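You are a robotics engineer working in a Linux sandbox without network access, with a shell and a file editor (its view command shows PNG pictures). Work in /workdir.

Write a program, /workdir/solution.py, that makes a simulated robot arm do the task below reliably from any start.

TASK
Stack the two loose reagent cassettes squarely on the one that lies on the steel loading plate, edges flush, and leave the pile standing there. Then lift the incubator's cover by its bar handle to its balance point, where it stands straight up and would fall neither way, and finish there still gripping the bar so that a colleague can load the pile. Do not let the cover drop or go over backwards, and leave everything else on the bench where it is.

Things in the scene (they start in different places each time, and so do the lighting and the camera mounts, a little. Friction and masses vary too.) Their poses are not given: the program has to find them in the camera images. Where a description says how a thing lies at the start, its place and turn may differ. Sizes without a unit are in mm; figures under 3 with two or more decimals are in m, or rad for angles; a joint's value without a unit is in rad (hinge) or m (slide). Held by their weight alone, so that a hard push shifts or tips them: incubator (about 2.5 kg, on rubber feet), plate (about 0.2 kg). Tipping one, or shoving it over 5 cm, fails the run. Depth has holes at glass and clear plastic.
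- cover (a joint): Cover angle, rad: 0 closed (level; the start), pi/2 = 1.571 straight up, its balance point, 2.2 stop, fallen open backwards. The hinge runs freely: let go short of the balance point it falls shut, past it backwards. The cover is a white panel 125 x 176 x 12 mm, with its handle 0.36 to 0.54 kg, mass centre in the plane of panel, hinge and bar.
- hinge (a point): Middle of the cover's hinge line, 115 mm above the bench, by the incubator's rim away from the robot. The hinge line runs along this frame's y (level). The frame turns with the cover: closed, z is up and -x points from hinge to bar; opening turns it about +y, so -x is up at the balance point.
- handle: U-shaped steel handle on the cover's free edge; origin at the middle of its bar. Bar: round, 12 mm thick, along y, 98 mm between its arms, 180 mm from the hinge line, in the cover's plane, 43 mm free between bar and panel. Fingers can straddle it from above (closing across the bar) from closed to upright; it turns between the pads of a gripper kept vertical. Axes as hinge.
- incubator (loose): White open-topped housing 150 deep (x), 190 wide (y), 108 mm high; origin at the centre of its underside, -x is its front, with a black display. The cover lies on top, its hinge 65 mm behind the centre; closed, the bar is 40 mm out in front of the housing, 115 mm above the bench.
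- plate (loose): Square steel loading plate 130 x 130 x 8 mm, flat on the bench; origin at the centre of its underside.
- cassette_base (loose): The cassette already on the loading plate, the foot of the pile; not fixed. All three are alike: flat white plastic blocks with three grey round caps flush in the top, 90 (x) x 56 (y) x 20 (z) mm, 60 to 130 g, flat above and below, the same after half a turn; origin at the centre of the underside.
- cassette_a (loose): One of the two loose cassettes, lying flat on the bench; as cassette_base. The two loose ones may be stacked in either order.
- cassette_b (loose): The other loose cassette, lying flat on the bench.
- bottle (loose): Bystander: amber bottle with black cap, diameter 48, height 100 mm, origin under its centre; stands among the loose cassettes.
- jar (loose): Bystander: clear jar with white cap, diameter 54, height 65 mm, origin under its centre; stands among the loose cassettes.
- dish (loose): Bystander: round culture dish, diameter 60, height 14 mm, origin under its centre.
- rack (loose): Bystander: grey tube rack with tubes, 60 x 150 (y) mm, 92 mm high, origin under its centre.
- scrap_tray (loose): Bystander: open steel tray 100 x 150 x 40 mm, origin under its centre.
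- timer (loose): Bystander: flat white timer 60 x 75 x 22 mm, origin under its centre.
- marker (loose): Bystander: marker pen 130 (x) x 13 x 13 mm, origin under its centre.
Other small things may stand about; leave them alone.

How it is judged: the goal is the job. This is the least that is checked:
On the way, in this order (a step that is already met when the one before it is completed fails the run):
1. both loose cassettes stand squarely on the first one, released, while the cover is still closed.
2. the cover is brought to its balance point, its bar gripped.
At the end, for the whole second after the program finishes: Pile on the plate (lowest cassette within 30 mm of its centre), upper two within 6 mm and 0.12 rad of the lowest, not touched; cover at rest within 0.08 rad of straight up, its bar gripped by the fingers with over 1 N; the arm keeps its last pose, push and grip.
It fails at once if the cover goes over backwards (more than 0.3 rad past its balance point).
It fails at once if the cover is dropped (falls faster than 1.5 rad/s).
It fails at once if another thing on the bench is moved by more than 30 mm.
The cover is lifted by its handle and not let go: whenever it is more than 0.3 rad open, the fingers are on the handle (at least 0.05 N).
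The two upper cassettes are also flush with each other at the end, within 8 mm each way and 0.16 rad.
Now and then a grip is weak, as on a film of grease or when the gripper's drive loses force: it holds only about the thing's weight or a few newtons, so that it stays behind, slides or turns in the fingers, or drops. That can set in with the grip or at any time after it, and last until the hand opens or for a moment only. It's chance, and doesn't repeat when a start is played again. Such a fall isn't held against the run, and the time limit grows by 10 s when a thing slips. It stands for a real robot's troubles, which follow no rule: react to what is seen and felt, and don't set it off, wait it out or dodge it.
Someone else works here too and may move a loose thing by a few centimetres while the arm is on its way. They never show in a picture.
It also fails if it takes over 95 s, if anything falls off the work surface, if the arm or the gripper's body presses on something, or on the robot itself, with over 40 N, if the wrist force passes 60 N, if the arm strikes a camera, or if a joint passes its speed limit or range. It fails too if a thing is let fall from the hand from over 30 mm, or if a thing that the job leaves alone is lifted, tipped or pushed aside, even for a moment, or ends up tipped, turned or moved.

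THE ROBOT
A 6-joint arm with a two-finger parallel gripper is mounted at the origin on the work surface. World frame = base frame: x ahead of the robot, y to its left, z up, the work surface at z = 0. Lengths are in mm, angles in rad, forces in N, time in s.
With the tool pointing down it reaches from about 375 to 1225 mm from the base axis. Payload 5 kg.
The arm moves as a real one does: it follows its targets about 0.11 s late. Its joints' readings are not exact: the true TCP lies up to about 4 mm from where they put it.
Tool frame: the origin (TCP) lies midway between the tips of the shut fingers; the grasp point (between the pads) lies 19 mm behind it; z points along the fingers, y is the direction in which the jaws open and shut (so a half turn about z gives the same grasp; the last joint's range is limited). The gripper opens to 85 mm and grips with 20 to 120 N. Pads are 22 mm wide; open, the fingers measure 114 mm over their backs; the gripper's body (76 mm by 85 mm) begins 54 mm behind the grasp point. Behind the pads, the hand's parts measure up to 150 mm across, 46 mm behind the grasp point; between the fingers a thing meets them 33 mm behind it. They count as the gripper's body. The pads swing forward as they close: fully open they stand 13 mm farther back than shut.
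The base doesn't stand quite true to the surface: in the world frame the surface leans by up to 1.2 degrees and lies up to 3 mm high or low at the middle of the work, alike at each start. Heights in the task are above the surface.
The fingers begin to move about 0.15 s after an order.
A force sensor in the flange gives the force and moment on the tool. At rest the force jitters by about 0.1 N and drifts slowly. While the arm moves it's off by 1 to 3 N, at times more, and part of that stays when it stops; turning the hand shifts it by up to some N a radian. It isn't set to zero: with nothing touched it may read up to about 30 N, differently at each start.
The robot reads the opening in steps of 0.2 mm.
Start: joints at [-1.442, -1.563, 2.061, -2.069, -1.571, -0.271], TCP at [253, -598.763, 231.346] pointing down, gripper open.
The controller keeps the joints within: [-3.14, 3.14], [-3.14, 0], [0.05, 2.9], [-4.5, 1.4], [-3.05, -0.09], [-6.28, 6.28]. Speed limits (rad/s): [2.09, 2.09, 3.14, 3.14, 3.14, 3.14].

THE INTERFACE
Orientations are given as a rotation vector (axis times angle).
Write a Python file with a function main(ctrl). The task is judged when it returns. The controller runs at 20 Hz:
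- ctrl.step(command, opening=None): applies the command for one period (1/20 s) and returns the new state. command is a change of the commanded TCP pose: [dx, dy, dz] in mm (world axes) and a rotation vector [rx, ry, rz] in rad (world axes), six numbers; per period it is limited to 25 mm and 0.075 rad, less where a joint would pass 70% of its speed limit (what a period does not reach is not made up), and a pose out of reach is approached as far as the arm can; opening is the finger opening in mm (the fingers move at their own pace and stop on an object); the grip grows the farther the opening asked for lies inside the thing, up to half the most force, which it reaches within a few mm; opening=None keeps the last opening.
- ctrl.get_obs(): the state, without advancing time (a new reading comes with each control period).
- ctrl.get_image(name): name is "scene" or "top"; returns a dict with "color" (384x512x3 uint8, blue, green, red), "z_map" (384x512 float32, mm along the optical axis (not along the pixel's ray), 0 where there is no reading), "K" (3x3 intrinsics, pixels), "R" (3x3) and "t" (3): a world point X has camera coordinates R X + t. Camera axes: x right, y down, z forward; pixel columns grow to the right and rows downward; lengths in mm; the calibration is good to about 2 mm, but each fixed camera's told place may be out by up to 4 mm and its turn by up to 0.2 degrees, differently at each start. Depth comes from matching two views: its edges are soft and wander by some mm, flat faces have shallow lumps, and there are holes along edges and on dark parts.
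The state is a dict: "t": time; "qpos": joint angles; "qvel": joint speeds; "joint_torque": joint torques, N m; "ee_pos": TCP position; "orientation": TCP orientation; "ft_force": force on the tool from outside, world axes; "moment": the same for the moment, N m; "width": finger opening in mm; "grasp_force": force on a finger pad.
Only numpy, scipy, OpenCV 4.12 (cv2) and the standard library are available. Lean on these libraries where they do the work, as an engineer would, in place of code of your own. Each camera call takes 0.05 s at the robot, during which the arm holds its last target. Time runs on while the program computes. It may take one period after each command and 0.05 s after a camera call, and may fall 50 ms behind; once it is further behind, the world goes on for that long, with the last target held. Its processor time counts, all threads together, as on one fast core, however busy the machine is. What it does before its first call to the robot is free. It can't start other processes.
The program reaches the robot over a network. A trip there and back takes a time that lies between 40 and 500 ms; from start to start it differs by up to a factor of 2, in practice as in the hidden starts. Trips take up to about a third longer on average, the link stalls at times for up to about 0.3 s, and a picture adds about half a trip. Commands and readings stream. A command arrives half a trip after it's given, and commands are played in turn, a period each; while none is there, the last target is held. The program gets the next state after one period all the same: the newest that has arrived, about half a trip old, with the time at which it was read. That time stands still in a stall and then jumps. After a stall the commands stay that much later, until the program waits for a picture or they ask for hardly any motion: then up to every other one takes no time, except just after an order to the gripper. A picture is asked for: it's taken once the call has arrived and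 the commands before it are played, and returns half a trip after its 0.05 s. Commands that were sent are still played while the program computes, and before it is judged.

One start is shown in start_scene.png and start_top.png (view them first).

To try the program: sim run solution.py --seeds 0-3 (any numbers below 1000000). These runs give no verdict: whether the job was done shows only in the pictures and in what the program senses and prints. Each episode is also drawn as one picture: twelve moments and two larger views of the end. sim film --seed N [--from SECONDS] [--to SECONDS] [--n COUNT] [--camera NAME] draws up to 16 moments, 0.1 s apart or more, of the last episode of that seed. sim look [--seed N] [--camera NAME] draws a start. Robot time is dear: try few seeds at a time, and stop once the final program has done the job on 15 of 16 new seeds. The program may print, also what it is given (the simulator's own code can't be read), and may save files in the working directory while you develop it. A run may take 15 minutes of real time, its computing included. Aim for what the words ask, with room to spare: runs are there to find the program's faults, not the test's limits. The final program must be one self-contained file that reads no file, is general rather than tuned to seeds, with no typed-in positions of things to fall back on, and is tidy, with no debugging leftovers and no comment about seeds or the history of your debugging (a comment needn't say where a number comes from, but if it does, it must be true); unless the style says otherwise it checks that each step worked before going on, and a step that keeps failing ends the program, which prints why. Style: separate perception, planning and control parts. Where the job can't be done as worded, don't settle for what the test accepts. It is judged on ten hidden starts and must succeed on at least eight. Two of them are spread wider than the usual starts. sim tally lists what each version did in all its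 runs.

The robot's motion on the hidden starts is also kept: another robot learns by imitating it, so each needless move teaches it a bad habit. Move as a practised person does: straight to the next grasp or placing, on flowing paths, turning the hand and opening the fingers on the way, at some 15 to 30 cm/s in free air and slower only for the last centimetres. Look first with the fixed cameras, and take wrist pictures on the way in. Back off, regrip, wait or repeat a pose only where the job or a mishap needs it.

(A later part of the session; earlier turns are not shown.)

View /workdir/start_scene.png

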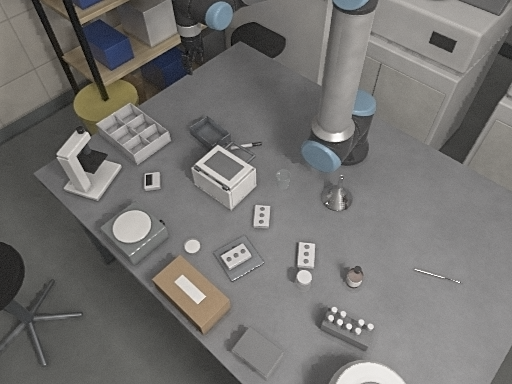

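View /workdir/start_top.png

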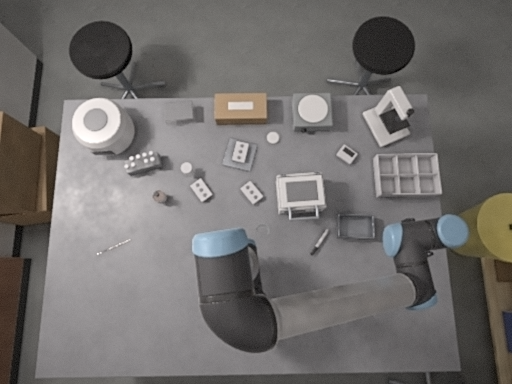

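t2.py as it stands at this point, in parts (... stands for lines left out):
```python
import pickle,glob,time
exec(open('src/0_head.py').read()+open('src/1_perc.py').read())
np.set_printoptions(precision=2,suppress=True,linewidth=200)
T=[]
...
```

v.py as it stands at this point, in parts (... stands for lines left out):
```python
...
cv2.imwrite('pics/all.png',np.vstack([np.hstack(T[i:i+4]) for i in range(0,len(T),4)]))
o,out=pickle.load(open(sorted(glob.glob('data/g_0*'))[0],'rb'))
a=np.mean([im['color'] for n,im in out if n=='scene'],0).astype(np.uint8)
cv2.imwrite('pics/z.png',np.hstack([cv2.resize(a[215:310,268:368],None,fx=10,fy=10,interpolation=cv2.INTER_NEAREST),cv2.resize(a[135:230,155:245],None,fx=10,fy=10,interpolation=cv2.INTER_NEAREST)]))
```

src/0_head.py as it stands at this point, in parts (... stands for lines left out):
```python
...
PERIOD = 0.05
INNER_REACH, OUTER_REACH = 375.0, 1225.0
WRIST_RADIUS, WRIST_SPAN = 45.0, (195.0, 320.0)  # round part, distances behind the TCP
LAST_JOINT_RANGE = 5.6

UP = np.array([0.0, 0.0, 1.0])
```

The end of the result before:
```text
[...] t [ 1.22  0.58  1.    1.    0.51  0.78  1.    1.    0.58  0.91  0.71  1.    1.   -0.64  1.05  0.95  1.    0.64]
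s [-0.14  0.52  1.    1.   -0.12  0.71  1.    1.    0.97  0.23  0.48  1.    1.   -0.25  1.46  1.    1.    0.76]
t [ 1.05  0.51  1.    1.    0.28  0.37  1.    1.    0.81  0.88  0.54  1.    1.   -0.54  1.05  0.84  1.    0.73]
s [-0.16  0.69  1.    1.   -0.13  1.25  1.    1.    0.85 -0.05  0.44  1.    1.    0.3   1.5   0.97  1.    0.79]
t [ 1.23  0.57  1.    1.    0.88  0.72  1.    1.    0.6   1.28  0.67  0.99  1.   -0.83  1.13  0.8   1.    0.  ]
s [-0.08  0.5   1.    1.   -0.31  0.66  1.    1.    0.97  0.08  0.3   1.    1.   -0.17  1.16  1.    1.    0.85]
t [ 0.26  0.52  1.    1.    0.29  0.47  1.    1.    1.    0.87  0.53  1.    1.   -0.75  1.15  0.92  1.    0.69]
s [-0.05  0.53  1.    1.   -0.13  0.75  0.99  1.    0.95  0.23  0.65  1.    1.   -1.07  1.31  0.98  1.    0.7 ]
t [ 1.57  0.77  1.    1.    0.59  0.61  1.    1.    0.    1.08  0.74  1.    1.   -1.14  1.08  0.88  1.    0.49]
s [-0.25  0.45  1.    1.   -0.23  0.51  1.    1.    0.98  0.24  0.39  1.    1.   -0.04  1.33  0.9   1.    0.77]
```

```bash
cd /workdir; python3 - <<'E'
s=open('src/1_perc.py').read()
a=s.index("        jacobian = np.c_[nx, ny"); b=s.index("        marks, marks_in_sight")
s=s[:a]+'''        jacobian = np.c_[nx, ny, (x * ny - y * nx) * turning, self.is_mark]
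        damping = np.diag([1e-3, 1e-3, 1.0, 2e-2])
        bloom = 0.0  # white spills over into the marks, which makes them look smaller
        for span, scale in ((6.5, 3.0), (5.5, 2.0), (5.5, 1.0), (5.5, 0.7), (5.5, 0.7)):
            errors, clarity, visible = self.edge_errors(view, pose, span)
            errors -= bloom * self.is_mark
            weights = self.weights * clarity * visible / (1 + (errors / scale) ** 2)
            dx, dy, turn, more = np.linalg.solve(
                jacobian.T @ (jacobian * weights[:, None]) + damping, jacobian.T @ (weights * errors))
            pose, bloom = pose @ Pose.of(dx, dy, yaw=turn), np.clip(bloom + more, -1.5, 2.0)
        matched = visible & (clarity > 0.3) & (np.abs(errors) < 1.7)
'''+s[b:]
s=s.replace('''        """Centre and radius of each patch within reach that lies between two heights."""''','''        """The points of each patch within reach that lies between two heights."""''')
s=s.replace('''            points = cloud[labels == label]
            yield np.median(points, 0), np.ptp(points[:, :2], axis=0).max() / 2
''','''            yield cloud[labels == label].astype(float)
''')
a=s.index("    def at_height(");b=s.index("class Outline")
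s=s[:a]+'''    def onto(self, pose, plane):
        """The pose in another plane that looks like the given one."""
        ends = pose.place(np.array([[0.0, 0.0, 0.0], [10.0, 0.0, 0.0]]))
        ends, eye = plane.local(ends), plane.local(self.camera.p)
        origin, ahead = ends - (ends - eye) * ends[:, 2:] / (ends - eye)[:, 2:]
        return plane @ Pose.of(*origin, yaw=np.arctan2(*(ahead - origin)[1::-1]))


'''+s[b:]
s+='''
TOP_HEIGHTS = [CASSETTE_HEIGHT] + [PLATE_HEIGHT + n * CASSETTE_HEIGHT for n in (1, 2, 3)]
MAX_LEVEL_TILT = 0.1  # what the lumps in the depth can make of a level cassette


def face_plane(points):
    """The plane of a cassette's top from its depth points; level unless clearly not."""
    middle = np.median(points, 0)
    plane = plane_frame(fit_plane(points), middle) @ Pose.of(*middle[:2])
    return plane if plane.tilt > MAX_LEVEL_TILT else Pose.of(*middle)


def face_points(view, pose):
    """Depth points on the part of a cassette's top that is in sight."""
    points = view.surface(pose.place(CASSETTE.face))
    return points[np.abs(pose.local(points)[:, 2]) < 14]


def find_cassettes(view, low, high):
    """Poses (centre of the top face) of the cassettes whose tops lie between two heights."""
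    found = []
    for patch in view.patches(low, high, 90):
        patch = patch[np.argsort(patch[:, 0])]
        spread = np.ptp(patch[:, :2], axis=0).max() / 2
        if spread > 130:
            continue
        for plane in (Pose.of(*np.median(patch, 0)), face_plane(patch)):
            for guess in CASSETTE.guesses(view, plane, max(spread - 20, 20), 1 + 2 * (spread > 60)):
                points = face_points(view, guess)
                if len(points) > 40:
                    found.append(CASSETTE.fit(view, view.onto(guess, face_plane(points))))
            if face_plane(patch).tilt == 0:
                break
    poses = []
    for pose, score in sorted(found, key=lambda fit: -fit[1]):
        if score > 0.2 and all(np.linalg.norm(pose.p - other.p) > 40 for other in poses):
            poses.append(pose)
    return poses


def at_rest(view, pose):
    """A level cassette put at the exact height of what it evidently lies on."""
    height = min(TOP_HEIGHTS, key=lambda z: abs(z - pose.p[2]))
    if pose.tilt > 0 or abs(height - pose.p[2]) > 5:
        return pose
    return view.onto(pose, Pose.of(z=height))


def plate_evidence(view, pose):
    """Mean height of a cassette and its near surroundings, which the plate raises."""
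    area = rectangle_points(CASSETTE_LENGTH + 30, CASSETTE_WIDTH + 50, 4.0)
    heights = view.surface(Pose.of(*pose.p[:2], 10.0, pose.yaw).place(area))[:, 2]
    return heights[heights < 38].mean()


def plate_points(view, base):
    """Where the plate shows around the pile."""
    around = rectangle_points(220.0, 220.0, 4.0)
    side = int(np.sqrt(len(around)))
    grid = Pose.of(*base.p[:2], PLATE_HEIGHT).place(around).reshape(side, side, 3)
    heights = np.nan_to_num(PLATE_HEIGHT - view.gap(grid) * abs(view.camera.R[2, 2]))
    raised = cv2.blur(heights.clip(-6, 12), (5, 5)) > PLATE_HEIGHT * 0.6
    return grid[raised & (np.linalg.norm(around, axis=1) < PLATE_SIZE * 0.85).reshape(side, side)]


def find_hinge(view):
    """The closed cover's hinge frame, with x leading from the bar to the hinge; or None."""
    for patch in view.patches(PANEL_TOP - 11, PANEL_TOP + 11, 600):
        panel = COVER.locate(view, Pose.of(*np.median(patch, 0)[:2], PANEL_TOP), 30)
        if panel is not None:
            if panel.R[:2, 0] @ panel.p[:2] < 0:
                panel = panel @ HALF_TURN
            return panel @ Pose.of(PANEL_TO_HINGE, z=HINGE_HEIGHT - PANEL_TOP)
    return None


def cover_angle(view, hinge):
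    """Rough angle of the raised cover from its depth points; 0 if it is not raised."""
    x, y, z = hinge.local(view.cloud()[view.depth > 0]).T
    reach = np.hypot(x, z)
    panel = (np.abs(y) < PANEL_SIZE[1] / 2) & (z > 30) & (reach > 60) & (reach < 125)
    return np.median(np.arctan2(z, -x)[panel]) if panel.sum() > 30 else 0.0


def find_held(view, expected):
    """Pose of the cassette in the hand, and whether it sits as it was gripped.

    Between the pads it can only slide, or turn about its short axis."""
    for pitch in (0.0, 0.2, -0.2, 0.4, -0.4):
        pose = CASSETTE.locate(view, expected @ Pose.of(pitch=pitch), 25, max_turn=0.0)
        if pose is None:
            continue
        x, _, z = pose.local(face_points(view, pose)).T
        if len(x) < 20:
            continue
        if pitch == 0 and abs(np.median(z)) < 5:
            return pose, True
        slope, height = np.polyfit(x, z, 1)
        return view.onto(pose, pose @ Pose.of(z=height, pitch=-np.arctan(slope))), False
    return None, False


class HandEye:
    """Kalman filter for the level offset between the arm's readings and the scene camera."""
    DRIFT = 0.003  # change of the offset per distance travelled

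    def __init__(self, hand):
        self.covariance, self.last_place = np.eye(2) * 3.5 ** 2, hand.p

    def correction(self, view, hand):
        """What to add to the believed place of the hand, going by its round wrist."""
        self.covariance += np.eye(2) * (self.DRIFT * np.linalg.norm(hand.p - self.last_place)) ** 2
        self.last_place = hand.p
        facing = hand.local(view.camera.p)[:2]
        angle, height = np.meshgrid(np.arctan2(*facing[::-1]) + np.linspace(-0.9, 0.9, 21),
                                    np.linspace(*WRIST_SPAN, 20))
        skin = np.dstack([np.cos(angle) * WRIST_RADIUS, np.sin(angle) * WRIST_RADIUS, height])
        points = hand.local(view.surface(hand.place(skin.reshape(-1, 3))))[:, :2]
        points = points[np.abs(np.linalg.norm(points, axis=1) - WRIST_RADIUS) < 15]
        if len(points) < 150:
            return np.zeros(3)
        axis = least_squares(lambda c: np.linalg.norm(points - c, axis=1) - WRIST_RADIUS,
                             [0.0, 0.0], loss="cauchy", f_scale=2.0).x
        sight = (view.camera.p - hand.p)[:2] / np.linalg.norm((view.camera.p - hand.p)[:2])
        noise = 1.0 ** 2 * np.outer(sight, sight) + 2.0 ** 2 * (np.eye(2) - np.outer(sight, sight))
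        gain = self.covariance @ np.linalg.inv(self.covariance + noise)
        self.covariance -= gain @ self.covariance
        return np.append(gain @ hand.R[:2, :2] @ axis, 0.0)


def clutter_points(views, hand):
    """Points of all that stands on the bench, glass included, without the robot."""
    found = []
    for view, other in (views, views[::-1]):
        cloud, valid = view.cloud(), view.depth > 0
        radius, z = np.hypot(cloud[..., 0], cloud[..., 1]), cloud[..., 2]
        at_hand = (np.linalg.norm(cloud[..., :2] - hand.p[:2], axis=2) < 95) & (z > hand.p[2] - 15)
        robot = valid & ((z > 330) | at_hand | ((radius < INNER_REACH - 80) & (z > 110)))
        free_of_robot = cv2.dilate(robot.astype(np.uint8), np.ones((9, 9))) == 0
        solid = cloud[valid & free_of_robot & (z > 13)]
        # Glass gives no depth: it may be anywhere along a hole's lines of sight.
        holes = cv2.morphologyEx((~valid).astype(np.uint8), cv2.MORPH_OPEN, np.ones((5, 5))) > 0
        sights = unproject(view.K, np.ones_like(view.depth))[holes & free_of_robot] @ view.camera.R.T
        glass = [view.camera.p + sights * (height - view.camera.p[2]) / sights[:, 2:]
                 for height in np.arange(10.0, 95.0, 8.0)]
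        points = np.vstack([solid, *glass])
        points = points[np.hypot(points[:, 0], points[:, 1]) < OUTER_REACH]
        found += [part[~(other.gap(part[None])[0] > 15)]
                  for part in np.array_split(points, len(points) // 30000 + 1)]
    return np.vstack(found)


class Layout:
    """Where everything is. Cassette poses are the centres of their top faces."""

    def __init__(self, images, hand):
        scene_image, top_image = images["scene"], images["top"]
        self.bench, frames = measure_bench(images)
        self.scene_frame = frames["scene"]
        scene, top = View(scene_image, frames["scene"]), View(top_image, frames["top"])
        self.hinge, hinge_from_top = find_hinge(scene), find_hinge(top)
        if self.hinge is None:
            self.hinge = hinge_from_top
        if self.hinge is None:
            raise StepFailed("the incubator's cover is not to be seen")
        # The cameras disagree by some millimetres, and the truth is likeliest midway.
        disagreement = np.zeros(3) if hinge_from_top is None else self.hinge.p - hinge_from_top.p
        self.scene_error = disagreement / 2
        top = View(top_image, frames["top"] @ Pose.of(*-disagreement))
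        self.pile, self.loose = self.first_cassettes(scene, top)
        self.plate = plate_points(scene, self.pile[0])
        clutter = clutter_points((scene, top), self.bench.inverse() @ hand)
        for pose in self.pile + self.loose:
            x, y, z = pose.local(clutter).T
            clutter = clutter[(np.abs(x) > CASSETTE_LENGTH / 2 + 10)
                              | (np.abs(y) > CASSETTE_WIDTH / 2 + 10) | (z > 14)]
        x, y, _ = self.hinge.local(clutter).T
        self.clutter = clutter[(x > 25) | (x < -BAR_REACH - 20) | (np.abs(y) > HOUSING_SIZE[1] / 2 + 15)]

    @staticmethod
    def first_cassettes(scene, top):
        seen = []
        for view in (scene, top):
            if len(seen) < 3:
                seen += [(view, pose) for pose in find_cassettes(view, 12, 38)
                         if all(misfit(pose, known)[0] > 40 for _, known in seen)]
        if len(seen) < 3:
            raise StepFailed(f"only {len(seen)} of the three cassettes are to be seen")
        seen = sorted(seen[:3], key=lambda entry: -plate_evidence(*entry))
        heights = (TOP_HEIGHTS[1], TOP_HEIGHTS[0], TOP_HEIGHTS[0])
        poses = [CASSETTE.fit(view, view.onto(pose, Pose.of(z=z)))[0]
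                 for (view, pose), z in zip(seen, heights)]
        return poses[:1], poses[1:]

    def view(self, scene_image):
        return View(scene_image, self.scene_frame)

    def obstacles(self, without=None):
        """Points on the tops of all things, but for one cassette."""
        housing = rectangle_points(*HOUSING_SIZE, 5.0) + [10 - HOUSING_SIZE[0] / 2, 0, 8]
        handle = rectangle_points(50.0, HANDLE_WIDTH, 5.0) + [19 - BAR_REACH, 0, 6]
        face = rectangle_points(CASSETTE_LENGTH, CASSETTE_WIDTH, 3.0)
        return np.vstack([self.clutter, self.plate, self.hinge.place(np.vstack([housing, handle]))]
                         + [pose.place(face) for pose in self.pile + self.loose if pose is not without])

    def next_level(self):
        """Where the next cassette belongs: square with the foot of the pile."""
        return self.pile[0].moved(UP * CASSETTE_HEIGHT * len(self.pile))

    def follow_pile(self, view):
        """Keep up with the pile if it has been moved. False if its top is out of sight.

        A top cassette that has shifted on the one below counts as loose again."""
        top = self.pile[-1]
        now = CASSETTE.locate(view, top, 60, max_turn=0.9)
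        if now is None:
            return False
        distance, angle = misfit(now, top)
        if distance < 2.0 and angle < 0.035:
            return True
        if len(self.pile) > 1 and not self.has_gone(view, self.pile[-2]):
            self.pile.pop()
            self.loose.insert(0, now)
        else:
            self.pile = [now @ top.inverse() @ pose for pose in self.pile]
            self.plate = np.vstack([plate_points(view, now), (now @ top.inverse()).place(self.plate)])
        return True

    @staticmethod
    def has_gone(view, pose):
        return np.mean(view.gap(pose.place(CASSETTE.face)[None]) > 14) > 0.06

    def find_stray(self, view):
        """A cassette that is none of the known ones, or None."""
        for low, high in ((12, 38), (30, 58), (50, 80)):
            for pose in find_cassettes(view, low, high):
                if not any(misfit(pose, known)[0] < 30 and abs(pose.p[2] - known.p[2]) < 9
                           for known in self.pile + self.loose):
                    return at_rest(view, pose)
        return None

'''
s=s.replace("        patch = patch[np.argsort(patch[:, 0])]\n","")
open('src/1_perc.py','w').write(s)
E
cat > src/2_plan.py <<'E'

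# ======================================================================================
# Planning
# ======================================================================================
# Hand poses have their origin at the TCP, y along the jaws and z up towards the wrist.

GRIP_DEPTH = 17.0  # TCP below a cassette's top; its sides then end 7 mm below the fingertips
BAR_GRIP_DEPTH = 21.0  # TCP below the middle of the bar
RELEASE_OPENING, BAR_OPENING = 67.0, 32.0
PICK_HOVER, PLACE_HOVER, BAR_HOVER = 60.0, 75.0, 55.0  # where the camera checks the goal


def hand_points(opening):
    """Points on the undersides of the fingers, their links, and the gripper's body."""
    tips = 57.0 - np.sqrt(57.0 ** 2 - (opening / 2 - 6.0) ** 2)  # the pads swing back as they open
    tip, link = rectangle_points(22.0, 14.5, 6.0), rectangle_points(30.0, 30.0, 7.0)
    parts = [rectangle_points(76.0, 85.0, 9.0) + [0, 0, 73], rectangle_points(38.0, 70.0, 9.0) + [0, 0, 52]]
    for side in (-1.0, 1.0):
        parts += [tip + [0, side * (opening / 2 + 7.25), tips],
                  tip + [0, side * (opening / 2 + 15.0), tips + 30],
                  link + [0, side * (opening / 2 + 17.5), tips + 44],
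                  link + [0, side * 55.0, 70], link + [0, side * 55.0, 100]]
    return np.vstack(parts)


def load_points(grip):
    """Points on the underside of a cassette that the hand holds at `grip`."""
    return grip.place(rectangle_points(CASSETTE_LENGTH, CASSETTE_WIDTH, 8.0) - UP * CASSETTE_HEIGHT)


class Relief:
    """Height map of the obstacles around some places, grown by a series of margins."""
    CELL = 3.0
    MARGINS = np.arange(6) * CELL

    def __init__(self, points, places):
        places = np.array(places)[:, :2]
        self.corner = places.min(0) - 150
        shape = ((places.max(0) + 150 - self.corner) / self.CELL).astype(int)
        cells = np.rint((points[:, :2] - self.corner) / self.CELL).astype(int)
        inside = ((cells >= 0) & (cells < shape)).all(1)
        heights = np.full(shape, -100, np.float32)
        np.maximum.at(heights, tuple(cells[inside].T), points[inside, 2].astype(np.float32))
        heights = cv2.morphologyEx(heights, cv2.MORPH_CLOSE, np.ones((3, 3)))
        self.grown = np.array([
            cv2.dilate(heights, cv2.getStructuringElement(cv2.MORPH_ELLIPSE, (2 * k + 1,) * 2)) + margin
            for k, margin in enumerate(self.MARGINS)])

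    def overlap(self, points):
        """For each margin, how far (..., n, 3) points must rise to keep it."""
        cells = np.rint((points[..., :2] - self.corner) / self.CELL).astype(int)
        cells = cells.clip(0, np.array(self.grown.shape[1:]) - 1)
        return (self.grown[:, cells[..., 0], cells[..., 1]] - points[..., 2]).max(-1)

    def margins_kept(self, points):
        return int(np.sum(self.overlap(points) <= 0))


@dataclass(frozen=True)
class Grasp:
    """How to take a cassette: the hand's pose in the cassette's frame, and the opening."""
    hand: Pose
    opening: float
    half_turn: bool  # whether the cassette goes onto the pile the other way round
    cost: float


def choose_grasp(cassette, goal, obstacles):
    """The plainest grasp that leaves room for the hand at the cassette and at its goal.

    Next to other things the hand shifts along the cassette, leans away, or opens less."""
    relief = Relief(obstacles, [cassette.p, goal.p])
    crowding = np.array([400.0, 100.0, 30.0, 8.0, 2.0, 0.5, 0.0])  # by the number of margins kept
    fingers = {opening: hand_points(opening) for opening in (76.0, 70.0, RELEASE_OPENING)}
    ends = [(goal @ HALF_TURN if half_turn else goal, half_turn) for half_turn in (False, True)]
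    pads = hand_points(CASSETTE_WIDTH)

    def cost_at(pose, opening):
        points = pose.place(fingers[opening])
        return crowding[relief.margins_kept(points)] + max(relief.overlap(points)[0], 0.0) * 10

    options = sorted((0.2 * abs(shift) + 22 * abs(lean) + 2.5 * lift + 0.7 * (76 - opening),
                      shift, lean, lift, opening) for shift, lean, lift, opening in product(
        (0, -10, 10, -20, 20, -28, 28), (0, -0.2, 0.2, -0.4, 0.4), (0, 4), (76.0, 70.0)))
    best = None
    for cost, shift, lean, lift, opening in options:
        if best is not None and cost >= best.cost:
            break
        hand = Pose.of(shift, z=lift - GRIP_DEPTH + 9 * abs(lean), pitch=lean)
        hand = hand.moved(UP * max(5.0 - (cassette @ hand).place(pads)[:, 2].min(), 0.0))
        cost += cost_at(cassette @ hand, opening)
        for end, half_turn in ends:
            total = cost + cost_at(end @ hand, RELEASE_OPENING) + 3 * np.linalg.norm(cassette.turn_to(end))
            if best is None or total < best.cost:
                best = Grasp(hand, opening, half_turn, total)
    return best


def choose_next(layout, hand):
    """The loose cassette to take next: any that lies on the pile, else the handiest."""
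    goal = layout.next_level()

    def effort(cassette):
        detour = np.linalg.norm(cassette.p - hand.p) - np.linalg.norm(cassette.p - goal.p)
        crowded = choose_grasp(cassette, goal, layout.obstacles(cassette)).cost > 100
        return -cassette.p[2] // 5, crowded, detour

    return min(layout.loose, key=effort) if len(layout.loose) > 1 else layout.loose[0]


def nearer_way_round(goal, hand, last_joint):
    """The goal or its half turn, whichever the wrist reaches with less turning."""
    swing = np.arctan2(goal.p[1], goal.p[0]) - np.arctan2(hand.p[1], hand.p[0])

    def effort(pose):
        turn = hand.turn_to(pose)[2]
        return abs(turn) + 3 * max(abs(last_joint + swing - turn) - LAST_JOINT_EASY, 0.0)

    return min((goal, goal @ HALF_TURN), key=effort)


class Path:
    """A line of positions with one turn of the hand spread over it, and its timing."""
    SPEED, ACCELERATION = 280.0, 750.0
    TURN_LEVER = 200.0  # a turn of 1 rad takes as long as this much travel

    def __init__(self, start, goal, positions, turned):
        self.start, self.turn = start, start.turn_to(goal)
        course = np.c_[positions, turned * np.linalg.norm(self.turn) * self.TURN_LEVER]
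        lengths = np.linalg.norm(np.diff(course, axis=0), axis=1)
        self.along = np.r_[0.0, np.cumsum(lengths + 1e-6)]
        self.positions, self.turned = positions, turned

    def points(self, along):
        return np.stack([np.interp(along, self.along, axis) for axis in self.positions.T], -1)

    def at(self, along):
        turn = Rotation.from_rotvec(self.turn * np.interp(along, self.along, self.turned))
        return Pose(self.points(along), turn.as_matrix() @ self.start.R)

    def schedule(self, arrival_speed=SPEED):
        """Distance along the path for each period: gentle in bends and at both ends."""
        length = self.along[-1]
        along, step = np.linspace(0, length, int(length / 2) + 5, retstep=True)
        bend = np.linalg.norm(np.gradient(np.gradient(self.points(along), step, axis=0), step, axis=0), axis=1)
        limit = np.minimum(self.SPEED, np.sqrt(1.5 * self.ACCELERATION / bend.clip(1e-6, 0.2)))
        limit = np.minimum(limit, arrival_speed + 7.0 * (length - along))
        limit[[0, -1]] = 0.0
        gain = 2 * self.ACCELERATION * np.abs(along - along[:, None])
        speed = np.sqrt((limit ** 2 + gain).min(1))
        times = np.r_[0.0, np.cumsum(2 * step / (speed[1:] + speed[:-1]))]
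        ticks = np.interp(np.arange(-2, times[-1] / PERIOD + 4) * PERIOD, times, along)
        return np.convolve(ticks, np.ones(4) / 4, "valid")


def straight_path(start, goal):
    return Path(start, goal, np.array([start.p, goal.p]), np.array([0.0, 1.0]))


def arch_path(start, goal, shape, obstacles, lead_out=0.0, lead_in=0.0):
    """The shortest smooth arch that carries `shape` (points in the hand's frame) over the
    obstacles. The first `lead_out` and the last `lead_in` millimetres run straight up and down."""
    first, last = start.p + UP * lead_out, goal.p + UP * lead_in
    share = np.linspace(0, 1, 61)
    # Seen from above it is a straight line, bowed outwards where it would come too near the base.
    line = first[:2] + np.outer(share, (last - first)[:2])
    radius = np.linalg.norm(line, axis=1)
    bow = 4 * share * (1 - share)
    lacking = (min(INNER_REACH + 40, radius[0], radius[-1]) - radius)[1:-1] / bow[1:-1]
    line += np.outer(bow * max(lacking.max(), 0.0), line[radius.argmin()] / radius.min())

    turn = start.turn_to(goal)
    turned = np.clip(share * 1.1 - 0.05, 0, 1) ** 2 * (3 - 2 * np.clip(share * 1.1 - 0.05, 0, 1))
    axes = Rotation.from_rotvec(np.outer(turned, turn)).as_matrix() @ start.R
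    swept = shape @ axes.transpose(0, 2, 1) + np.c_[line, np.zeros_like(share)][:, None]
    overlap = Relief(obstacles, line).overlap(swept)
    # Near its ends the path cannot keep more margin than the ends themselves have.
    extent = np.linalg.norm(line[-1] - line[0]) + 60 * np.linalg.norm(turn)
    margin = np.minimum(np.sum(overlap[:, 0] <= first[2]) + share * extent // 12,
                        np.sum(overlap[:, -1] <= last[2]) + (1 - share) * extent // 12) - 1
    needed = overlap[margin.clip(0, len(overlap) - 1).astype(int), np.arange(len(share))]
    above_flat_things = 30.0 - swept[..., 2].min(1)
    needed = np.maximum(needed, np.minimum.reduce([
        above_flat_things, first[2] + 2 * share * extent, last[2] + 2 * (1 - share) * extent]))

    basis = BPoly(np.eye(6)[:, None, :], [0, 1])(np.linspace(0, 1, 81))
    rise, fall, ease = np.array(list(product(np.arange(0, 260, 15.0), np.arange(0, 260, 15.0), (0.35, 0.15, 0.0)))).T
    rise, fall = rise + min(0.15 * extent, 25.0) * (lead_out > 0), fall + min(0.15 * extent, 30.0)
    zero, one = np.zeros_like(ease), np.ones_like(ease)
    progress = np.c_[zero, zero, ease, 1 - ease, one, one] @ basis.T
    heights = (np.c_[zero, rise, rise, fall, fall, zero] + np.repeat([first[2], last[2]], 3)) @ basis.T
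    intrusion = (np.interp(progress, share, needed) - heights)[:, 4:-4].max(1).clip(0)
    length = np.hypot(np.diff(progress) * extent, np.diff(heights)).sum(1)
    best = np.argmin(length + 100 * intrusion - 0.15 * extent * ease)
    track = [np.interp(progress[best], share, axis) for axis in line.T]
    return Path(start, goal, np.vstack([start.p, np.c_[track[0], track[1], heights[best]], goal.p]),
                np.r_[0.0, np.interp(progress[best], share, turned), 1.0])


def bar_grasp(hinge):
    return hinge @ Pose.of(-BAR_REACH, z=-BAR_GRIP_DEPTH, yaw=np.pi / 2)


def swing_schedule(start, goal):
    """Cover angles for each period of an even swing with soft ends."""
    speed, ramp = 0.85, 0.7
    duration = abs(goal - start) / speed + ramp
    times = np.arange(PERIOD / 2, duration, PERIOD)
    rate = np.sin(np.minimum(np.minimum(times, duration - times) / ramp, 1.0) * np.pi / 2) ** 2
    return start + (goal - start) * np.cumsum(rate) / rate.sum()

E
cat > src/3_ctrl.py <<'E'

# ======================================================================================
# Control
# ======================================================================================

TOOL_TO_HAND = Pose.of(roll=np.pi)


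def hand_in_world(state):
    tool = Pose(np.asarray(state["ee_pos"]), Rotation.from_rotvec(state["orientation"]).as_matrix())
    return tool @ TOOL_TO_HAND


class Arm:
    """Plays motions given in the bench frame and keeps the newest state."""

    def __init__(self, ctrl, bench):
        self.ctrl, self.bench, self.offset = ctrl, bench, np.zeros(3)
        self.state = ctrl.get_obs()
        self.target, self.opening = self.hand, self.state["width"]

    @property
    def hand(self):
        return (self.bench.inverse() @ hand_in_world(self.state)).moved(self.offset)

    @property
    def force(self):
        return self.state["ft_force"] @ self.bench.R

    def recalibrate(self, correction):
        self.offset = self.offset + correction
        self.target = self.target.moved(correction)

    def step(self, pose=None, opening=None):
        pose = pose or self.target
        command = np.r_[self.bench.R @ (pose.p - self.target.p), self.bench.R @ self.target.turn_to(pose)]
        if opening == self.opening:
            opening = None
        self.state = self.ctrl.step(command, opening=opening)
        self.target, self.opening = pose, self.opening if opening is None else opening

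    def hold(self, seconds, until=lambda: False):
        """Stand still until a condition holds. False if the time runs out first."""
        for _ in range(round(seconds / PERIOD)):
            if until():
                return True
            self.step()
        return until()

    def caught_up(self):
        return np.linalg.norm(self.hand.p - self.target.p) < 1.0

    def follow(self, path, opening=None, open_after=0.0, arrival_speed=Path.SPEED, alarm=lambda: False):
        """Play a path, setting the fingers on the way. On an alarm, brake and return False."""
        done = 0.0
        for along in path.schedule(arrival_speed):
            if alarm():
                for braking in done + (along - done) * np.cumsum([0.8, 0.6, 0.4, 0.2]):
                    self.step(path.at(braking))
                return False
            self.step(path.at(along), opening if along >= min(open_after, path.along[-1] - 1) else None)
            done = along
        return True

    def picture(self):
        image = self.ctrl.get_image("scene")
        self.state = self.ctrl.get_obs()
        return image

    def grip(self, width, squeeze):
        """Close on a thing of the given width. True once it is firmly held."""
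        self.step(opening=width - squeeze)
        self.hold(1.5, lambda: self.state["grasp_force"] > FIRM_GRIP or self.state["width"] < width - squeeze + 0.5)
        return self.state["grasp_force"] > FIRM_GRIP and abs(self.state["width"] - width) < 4.0

    def spread(self, opening):
        self.step(opening=opening)
        self.hold(1.5, lambda: self.state["width"] > opening - 3.0)

    def feel_down(self, depth, free_force):
        """Sink until the load rests on something, by `depth` at most.

        Readings come late, so the target never runs far ahead of the last one: that bounds the push."""
        floor = self.target.p[2] - depth
        for _ in range(round((2.0 + depth / 2.0) / PERIOD)):
            if self.force[2] - free_force[2] > 3.5 or self.hand.p[2] < floor + 0.3:
                return
            lowest = max(floor, self.hand.p[2] - 1.4, self.target.p[2] - 0.4)
            self.step(self.target.moved(UP * min(lowest - self.target.p[2], 0.0)))


FIRM_GRIP = 12.0
CASSETTE_SQUEEZE, BAR_SQUEEZE = 8.0, 3.0
FLUSH_DISTANCE, FLUSH_ANGLE = 3.0, 0.05
MAX_MISHAPS = 7


class Mishap(Exception):
    """A step went wrong and can be tried again."""


class Job:
    def __init__(self, ctrl):
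        images = {name: ctrl.get_image(name) for name in ("top", "scene")}
        self.layout = Layout(images, hand_in_world(ctrl.get_obs()))
        self.arm = Arm(ctrl, self.layout.bench)
        self.arm.recalibrate(self.layout.scene_error)
        self.hand_eye = HandEye(self.arm.target)
        self.lead_out = 0.0  # how far the hand must rise before it is clear of what it let go

    def run(self):
        for _ in range(MAX_MISHAPS):
            try:
                if len(self.layout.pile) + len(self.layout.loose) < 3:
                    self.find_lost_cassette()
                while self.layout.loose:
                    self.place(*self.pick())
                return self.raise_cover()
            except Mishap as mishap:
                print(f"{self.arm.state['t']:.1f} s: {mishap}")
        raise StepFailed(f"{MAX_MISHAPS} mishaps in one job")

    # Moving and looking

    def travel(self, goal, opening, without=None, lead_in=0.0):
        """Take the empty hand to a goal. Only the last `lead_in` mm may come near things."""
        arm = self.arm
        shape = np.vstack([hand_points(width) for width in {arm.opening, opening}])
        path = arch_path(arm.target, goal, shape, self.layout.obstacles(without), self.lead_out, lead_in)
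        arm.follow(path, opening, open_after=self.lead_out + 15.0 * (self.lead_out > 0),
                   arrival_speed=45.0 if lead_in else Path.SPEED)
        self.lead_out = 0.0

    def rise(self, distance):
        self.arm.follow(straight_path(self.arm.target, self.arm.target.moved(UP * distance)))
        self.lead_out = 0.0

    def look(self):
        """Take a picture; it also tells where the hand really is."""
        view = self.layout.view(self.arm.picture())
        self.arm.recalibrate(self.hand_eye.correction(view, self.arm.target))
        return view

    def look_for(self, find, what):
        """Look until `find` succeeds, lifting the hand out of the way if it does not."""
        for _ in range(3):
            view = self.look()
            found = find(view)
            if found:
                return found, view
            print(f"{self.arm.state['t']:.1f} s: {what} is out of sight")
            self.rise(80.0)
        raise StepFailed(f"{what} is not to be found")

    def way_round(self, goal):
        return nearer_way_round(goal, self.arm.target, self.arm.state["qpos"][5])

    # The pile

    def find_lost_cassette(self):
        self.arm.step(opening=max(self.arm.opening, RELEASE_OPENING))
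        self.rise(max(110.0 - self.arm.target.p[2], 2 * self.lead_out))
        stray, _ = self.look_for(self.layout.find_stray, "the lost cassette")
        self.layout.loose.insert(0, stray)

    def pick(self):
        """Take a loose cassette. Returns where it lay and how it sits in the hand."""
        arm, layout = self.arm, self.layout
        cassette = choose_next(layout, arm.target)
        grasp = choose_grasp(cassette, layout.next_level(), layout.obstacles(cassette))
        self.travel(self.way_round(cassette @ grasp.hand).moved(UP * PICK_HOVER), grasp.opening)

        view = self.look()
        layout.loose = [other for other in layout.loose if other is not cassette]
        now = CASSETTE.locate(view, cassette, 60, max_turn=0.9)
        if now is None:
            raise Mishap("the cassette is no longer where it was")
        layout.loose.append(now)
        if misfit(now, cassette)[0] > 2.0 or misfit(now, cassette)[1] > 0.03:
            grasp = choose_grasp(now, layout.next_level(), layout.obstacles(now))
        if grasp.cost > 450:
            raise StepFailed("there is no room for the fingers beside the cassette")
        self.travel(self.way_round(now @ grasp.hand), grasp.opening, without=now, lead_in=GRIP_DEPTH + 8)

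        layout.loose.pop()
        self.lead_out = GRIP_DEPTH
        if not arm.grip(CASSETTE_WIDTH, CASSETTE_SQUEEZE):
            arm.spread(grasp.opening)
            raise Mishap("the fingers have no firm hold of the cassette")
        # The closing pads centre and square the cassette; along its length it stays put.
        seen = arm.hand.inverse() @ now
        pitch = np.arctan2(-seen.R[2, 0] * np.sign(seen.R[0, 0]), abs(seen.R[0, 0]))
        grip = Pose.of(seen.p[0], 0.0, seen.p[2], pitch=pitch)
        return now, grip @ HALF_TURN if (seen.R[0, 0] < 0) != grasp.half_turn else grip

    def carry(self, goal, grip, lead_in=0.0):
        """Bring the held cassette to a goal, watching that it stays in the hand."""
        arm = self.arm

        def dropped():
            return arm.state["width"] < CASSETTE_WIDTH - 5.0

        shape = np.vstack([hand_points(CASSETTE_WIDTH), load_points(grip)])
        path = arch_path(arm.target, goal @ grip.inverse(), shape, self.layout.obstacles(),
                         min(self.lead_out, 5.0), lead_in)
        self.lead_out = 0.0
        if not arm.follow(path, arrival_speed=12.0 if lead_in else Path.SPEED, alarm=dropped):
            raise Mishap("the cassette has slipped out of the hand")

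    def set_down(self, goal, grip, doubt):
        """Lower the held cassette to its goal, by feel for the last `doubt` mm, and let go."""
        arm = self.arm
        free_force = arm.force
        self.carry(goal.moved(UP * doubt), grip, lead_in=15.0)
        arm.feel_down(2 * doubt + 3.0, free_force)
        arm.step(opening=RELEASE_OPENING)
        arm.hold(0.25)
        view = self.look()
        if not arm.hold(1.5, lambda: arm.state["width"] > RELEASE_OPENING - 3.0):
            raise StepFailed("the fingers do not open")
        self.lead_out = GRIP_DEPTH
        return view

    def place(self, origin, grip):
        """Put the held cassette on the pile and check that it is flush."""
        arm, layout = self.arm, self.layout
        levels = len(layout.pile)
        self.carry(layout.next_level().moved(UP * PLACE_HOVER), grip)

        _, view = self.look_for(layout.follow_pile, "the pile")
        if arm.state["width"] < CASSETTE_WIDTH - 5.0:
            raise Mishap("the cassette has slipped out of the hand")
        held, as_gripped = find_held(view, arm.hand @ grip)
        if held is None or len(layout.pile) < levels:
            self.set_down(origin, grip, doubt=20.0 if held is None else 3.0)
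            raise Mishap("the cassette is askew in the hand" if held is None else "the pile has shifted")
        grip = arm.hand.inverse() @ held
        goal = layout.next_level()
        view = self.set_down(goal, grip, doubt=0.5 if as_gripped and origin.p[2] in TOP_HEIGHTS else 7.0)

        placed = CASSETTE.locate(view, goal, 30, max_turn=0.5)
        if placed is None:
            self.rise(PLACE_HOVER + 30.0)
            placed = CASSETTE.locate(self.look(), goal, 30, max_turn=0.5)
        if placed is None:
            raise Mishap("the cassette has not stayed on the pile")
        distance, angle = misfit(placed, goal)
        if distance > FLUSH_DISTANCE or angle > FLUSH_ANGLE:
            layout.loose.insert(0, placed)
            raise Mishap(f"the cassette lies {distance:.1f} mm and {angle:.2f} rad off")
        layout.pile.append(placed)
        print(f"{arm.state['t']:.1f} s: cassette stacked, {distance:.1f} mm and {angle:.3f} rad off")

    # The cover

    def raise_cover(self):
        arm, layout = self.arm, self.layout
        self.travel(self.way_round(bar_grasp(layout.hinge)).moved(UP * BAR_HOVER), BAR_OPENING)
        layout.hinge, view = self.look_for(find_hinge, "the closed cover")
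        if not layout.follow_pile(view) and layout.has_gone(view, layout.pile[-1]):
            layout.pile.pop()
        if len(layout.pile) < 3:
            raise Mishap("the pile no longer stands square")
        free_force = arm.force
        self.travel(self.way_round(bar_grasp(layout.hinge)), BAR_OPENING, lead_in=BAR_GRIP_DEPTH + 15)

        self.lead_out = BAR_GRIP_DEPTH + 10
        if not arm.grip(BAR_THICKNESS, BAR_SQUEEZE):
            arm.spread(BAR_OPENING)
            raise Mishap("the fingers have no firm hold of the bar")
        swing = CoverSwing(arm, layout.hinge, free_force)
        if swing.to(np.pi / 2):
            swing.relax()
        angle = cover_angle(self.look(), layout.hinge)
        if swing.holds_bar() and abs(angle - np.pi / 2) < 0.2:
            print(f"{arm.state['t']:.1f} s: cover upright, held with {arm.state['grasp_force']:.0f} N")
            return
        if angle > 0 or arm.state["grasp_force"] > 0.05:  # never let go of a raised cover
            swing.to(0.0, watch=False)
            arm.hold(1.0, arm.caught_up)
        arm.spread(BAR_OPENING)
        raise Mishap("the grip on the bar has failed")


class CoverSwing:
    """Swings the gripped bar about the hinge, giving way where the hinge pushes back."""
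    STIFFNESS, DEAD_BAND = 12.0, 4.0  # N/mm of arm and hand together; N
    ROLL = 4.0  # how far the bar rolls towards the fingertips while the swing begins

    def __init__(self, arm, hinge, free_force):
        self.arm, self.free_force, self.start = arm, free_force, arm.target
        self.axes = hinge.R
        self.angle, self.give = 0.0, np.zeros(2)  # give: away from the hinge, and along it
        self.sent = [(self.start.p, self.angle, self.give)]

    def directions(self, angle):
        return np.array([[-np.cos(angle), 0.0, np.sin(angle)], [0.0, 1.0, 0.0]]) @ self.axes.T

    def holds_bar(self):
        return self.arm.state["grasp_force"] > 1.2

    def step(self, angle):
        # The reading is old: correct the command that it answers to, not the newest one.
        hand = self.arm.hand.p
        _, angle_then, give_then = min(self.sent[-25:], key=lambda sent: np.linalg.norm(sent[0] - hand))
        push = self.directions(angle_then) @ (self.arm.force - self.free_force)
        wanted = give_then + (push - push.clip(-self.DEAD_BAND, self.DEAD_BAND)) / self.STIFFNESS
        self.angle, self.give = angle, self.give + (0.3 * (wanted - self.give)).clip(-0.6, 0.6)
        shift = ((BAR_REACH * self.directions(angle)[0] - BAR_REACH * self.directions(0.0)[0])
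                 + self.give @ self.directions(angle) + UP * self.ROLL * np.tanh(angle / 0.6))
        self.arm.step(self.start.moved(shift))
        self.sent.append((self.arm.target.p, angle, self.give))

    def to(self, goal, watch=True):
        """Swing to an angle. If the bar is lost on the way, brake and return False."""
        for angle in swing_schedule(self.angle, goal):
            if watch and self.arm.state["grasp_force"] < 0.3 and self.arm.state["width"] < BAR_THICKNESS - 2.5:
                for braking in self.angle + (angle - self.angle) * np.cumsum([0.8, 0.6, 0.4, 0.2]):
                    self.step(braking)
                return False
            self.step(angle)
        return True

    def relax(self):
        """Let the readings catch up and the last of the strain go."""
        for _ in range(round(1.5 / PERIOD)):
            push = self.directions(self.angle) @ (self.arm.force - self.free_force)
            if np.abs(push).max() < 2 * self.DEAD_BAND and np.linalg.norm(self.arm.hand.p - self.arm.target.p) < 2.0:
                return
            self.step(self.angle)


def main(ctrl):
    try:
        Job(ctrl).run()
    except StepFailed as reason:
        print(f"Stopped: {reason}.")
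E
sed -i 's/^LAST_JOINT_RANGE = 5.6/LAST_JOINT_EASY = 2.4  # beyond this a further half turn could reach its limit/' src/0_head.py
cat > build.sh <<'E'
cat src/0_head.py src/1_perc.py src/2_plan.py src/3_ctrl.py > solution.py; cat solution.py logwrap.py > dev.py
E
sh build.sh
cat > t3.py <<'E'
import pickle,glob,time
from solution import *
np.set_printoptions(precision=2,suppress=True,linewidth=200)
T=[]
for f in sorted(glob.glob('data/g_*')):
    o,out=pickle.load(open(f,'rb')); ims=dict(out[:2])
    t0=time.process_time(); L=Layout(ims,hand_in_world(o)); t1=time.process_time()
    v=L.view(ims['scene'])
    print(f[5:],round(t1-t0,2),L.scene_error[:2],np.array([plate_evidence(v,p) for p in L.pile+L.loose]),'tilt',np.array([np.hypot(*fit_plane(face_points(v,p))[:2]) for p in L.pile+L.loose]),len(L.clutter))
    ob=L.obstacles(); im=np.zeros((330,480),np.float32); c=np.rint(np.c_[(900-ob[:,0])/2,(620-ob[:,1])/2]).astype(int); k=((c>=0)&(c<im.shape)).all(1)
    np.maximum.at(im,tuple(c[k].T),ob[k,2]); im=cv2.dilate(im,np.ones((2,2))); im=cv2.applyColorMap(np.clip(im*2,0,255).astype(np.uint8),cv2.COLORMAP_TURBO)
    for a in L.loose:
        t0=time.process_time(); g=choose_grasp(a,L.next_level(),L.obstacles(a)); t1=time.process_time()
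        e=L.next_level()@HALF_TURN if g.half_turn else L.next_level()
        p=arch_path(a@g.hand,(e@g.hand).moved(UP*75),np.vstack([hand_points(56),load_points(g.hand.inverse())]),L.obstacles(a),5); n=len(p.schedule()); t2=time.process_time()
        print('     ',g.hand.p,round(g.hand.tilt,2),g.opening,round(g.cost,1),'apex',round(p.positions[:,2].max()),'T',n/20,round(t1-t0,3),round(t2-t1,3))
        for q in (a@g.hand).place(hand_points(g.opening)): im[int((900-q[0])/2)%330,int((620-q[1])/2)%480]=255
    T.append(im)
while len(T)%4: T.append(T[0]*0)
cv2.imwrite('pics/z.png',np.vstack([np.hstack(T[i:i+4]) for i in range(0,len(T),4)]))
E
python3 t3.py
```

View /workdir/pics/z.png

```text
g_0_6883.pkl 0.47 [-1.18 -0.36] [14.35  7.31  5.46] tilt [0.06 0.06 0.08] 37482
      [  0.   0. -17.] 0.0 76.0 5.5 apex 126 T 1.95 0.014 0.013
      [  0.   0. -17.] 0.0 76.0 5.6 apex 122 T 1.85 0.015 0.014
g_1799219202635.pkl 0.44 [2.32 3.5 ] [15.05  7.21  7.2 ] tilt [0.04 0.03 0.02] 37176
      [  0.   0. -17.] 0.0 76.0 6.3 apex 122 T 2.0 0.015 0.017
      [-28.   0. -17.] 0.0 76.0 11.1 apex 129 T 2.5 0.037 0.014
g_1799219202676.pkl 0.41 [ 0.61 -1.08] [14.81  8.52  7.42] tilt [0.04 0.03 0.07] 38166
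      [  0.   0. -17.] 0.0 76.0 5.1 apex 123 T 2.15 0.011 0.015
      [  0.   0. -17.] 0.0 76.0 2.8 apex 122 T 1.75 0.008 0.014
g_1799219202772.pkl 0.45 [ 2.27 -0.01] [15.56  7.74  7.62] tilt [0.07 0.07 0.11] 36810
      [  0.   0. -17.] 0.0 76.0 2.0 apex 136 T 2.55 0.009 0.016
      [  0.   0. -17.] 0.0 76.0 6.3 apex 123 T 2.45 0.015 0.015
g_1799219202811.pkl 0.43 [-2.34 -0.89] [13.55  7.85  7.53] tilt [0.14 0.03 0.09] 37901
      [  0.   0. -17.] 0.0 76.0 4.1 apex 123 T 2.1 0.011 0.016
      [  0.   0. -17.] 0.0 76.0 4.7 apex 122 T 1.8 0.01 0.014
g_1799219207302.pkl 0.52 [-2.58  0.18] [15.59  8.32  6.9 ] tilt [0.01 0.08 0.05] 35405
      [ 20.   0. -17.] 0.0 76.0 8.1 apex 122 T 1.7 0.017 0.014
      [ 20.   0. -17.] 0.0 76.0 10.0 apex 123 T 2.15 0.027 0.017
g_1799219207470.pkl 0.48 [ 3.37 -0.75] [15.63  7.48  6.75] tilt [0.01 0.09 0.05] 37817
      [  0.   0. -17.] 0.0 76.0 5.7 apex 122 T 2.1 0.014 0.014
      [  0.   0. -17.] 0.0 76.0 2.3 apex 122 T 1.6 0.008 0.014
g_1799219207512.pkl 0.44 [2.91 1.19] [16.01  7.09  6.76] tilt [0.04 0.03 0.1 ] 37386
      [  0.   0. -17.] 0.0 76.0 4.7 apex 122 T 1.7 0.013 0.013
      [  0.   0. -17.] 0.0 76.0 5.2 apex 122 T 1.85 0.012 0.014
g_1799219207905.pkl 0.38 [-3.38 -1.08] [13.73  7.82  7.33] tilt [0.05 0.01 0.06] 37115
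      [  0.   0. -17.] 0.0 76.0 4.7 apex 123 T 2.45 0.012 0.015
      [  0.   0. -17.] 0.0 76.0 4.6 apex 122 T 1.8 0.01 0.014
g_1799219211728.pkl 0.41 [ 0.52 -4.34] [14.47  6.89  6.16] tilt [0.05 0.12 0.03] 37342
      [  0.   0. -17.] 0.0 76.0 6.0 apex 163 T 3.0 0.015 0.016
      [  0.   0. -17.] 0.0 76.0 2.1 apex 118 T 1.35 0.009 0.015
g_1799219211886.pkl 0.43 [-3.43 -1.77] [15.74  7.51  7.13] tilt [0.04 0.07 0.04] 36866
      [  0.   0. -17.] 0.0 76.0 3.9 apex 122 T 1.65 0.006 0.014
      [  0.   0. -17.] 0.0 76.0 4.6 apex 122 T 1.75 0.011 0.013
g_1799219212173.pkl 0.49 [ 2.39 -2.41] [14.76  7.94  7.17] tilt [0.08 0.03 0.04] 36280
      [-28.   0. -17.] 0.0 76.0 10.1 apex 163 T 2.65 0.036 0.017
      [  0.   0. -17.] 0.0 76.0 5.2 apex 122 T 1.95 0.01 0.014
g_1799219213052.pkl 0.42 [-0.08  1.36] [16.15  7.81  6.99] tilt [0.05 0.05 0.08] 37458
      [  0.   0. -17.] 0.0 76.0 4.4 apex 122 T 1.7 0.007 0.01
      [  0.   0. -17.] 0.0 76.0 4.6 apex 123 T 2.1 0.008 0.01
g_1799219216190.pkl 0.37 [-2.26  0.43] [16.61  8.61  8.23] tilt [0.07 0.07 0.01] 36692
      [  0.   0. -17.] 0.0 76.0 3.7 apex 121 T 1.45 0.008 0.013
      [-10.   0. -17.] 0.0 70.0 19.9 apex 129 T 2.2 0.048 0.01
g_1799219216386.pkl 0.34 [2.71 4.34] [15.59  7.51  6.98] tilt [0.05 0.1  0.02] 38481
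      [  0.   0. -17.] 0.0 76.0 5.0 apex 122 T 1.85 0.008 0.01
      [  0.   0. -17.] 0.0 76.0 3.9 apex 121 T 1.5 0.005 0.009
g_1799219216568.pkl 0.31 [ 4.05 -0.89] [14.38  7.58  7.51] tilt [0.03 0.07 0.05] 37554
      [  0.   0. -17.] 0.0 76.0 6.4 apex 123 T 2.5 0.011 0.011
      [  0.   0. -17.] 0.0 76.0 6.4 apex 122 T 2.2 0.009 0.01
g_1_6930.pkl 0.35 [-2.86  1.  ] [15.38  7.08  6.49] tilt [0.06 0.13 0.03] 38038
      [  0.   0. -17.] 0.0 76.0 5.9 apex 122 T 1.9 0.008 0.009
      [  0.   0. -17.] 0.0 76.0 3.3 apex 119 T 1.4 0.005 0.008
g_2_6934.pkl 0.32 [ 3.03 -1.91] [15.    7.58  7.06] tilt [0.07 0.07 0.07] 37850
      [  0.   0. -17.] 0.0 76.0 5.7 apex 122 T 1.95 0.009 0.01
      [  0.   0. -17.] 0.0 76.0 3.2 apex 129 T 2.05 0.006 0.01
```

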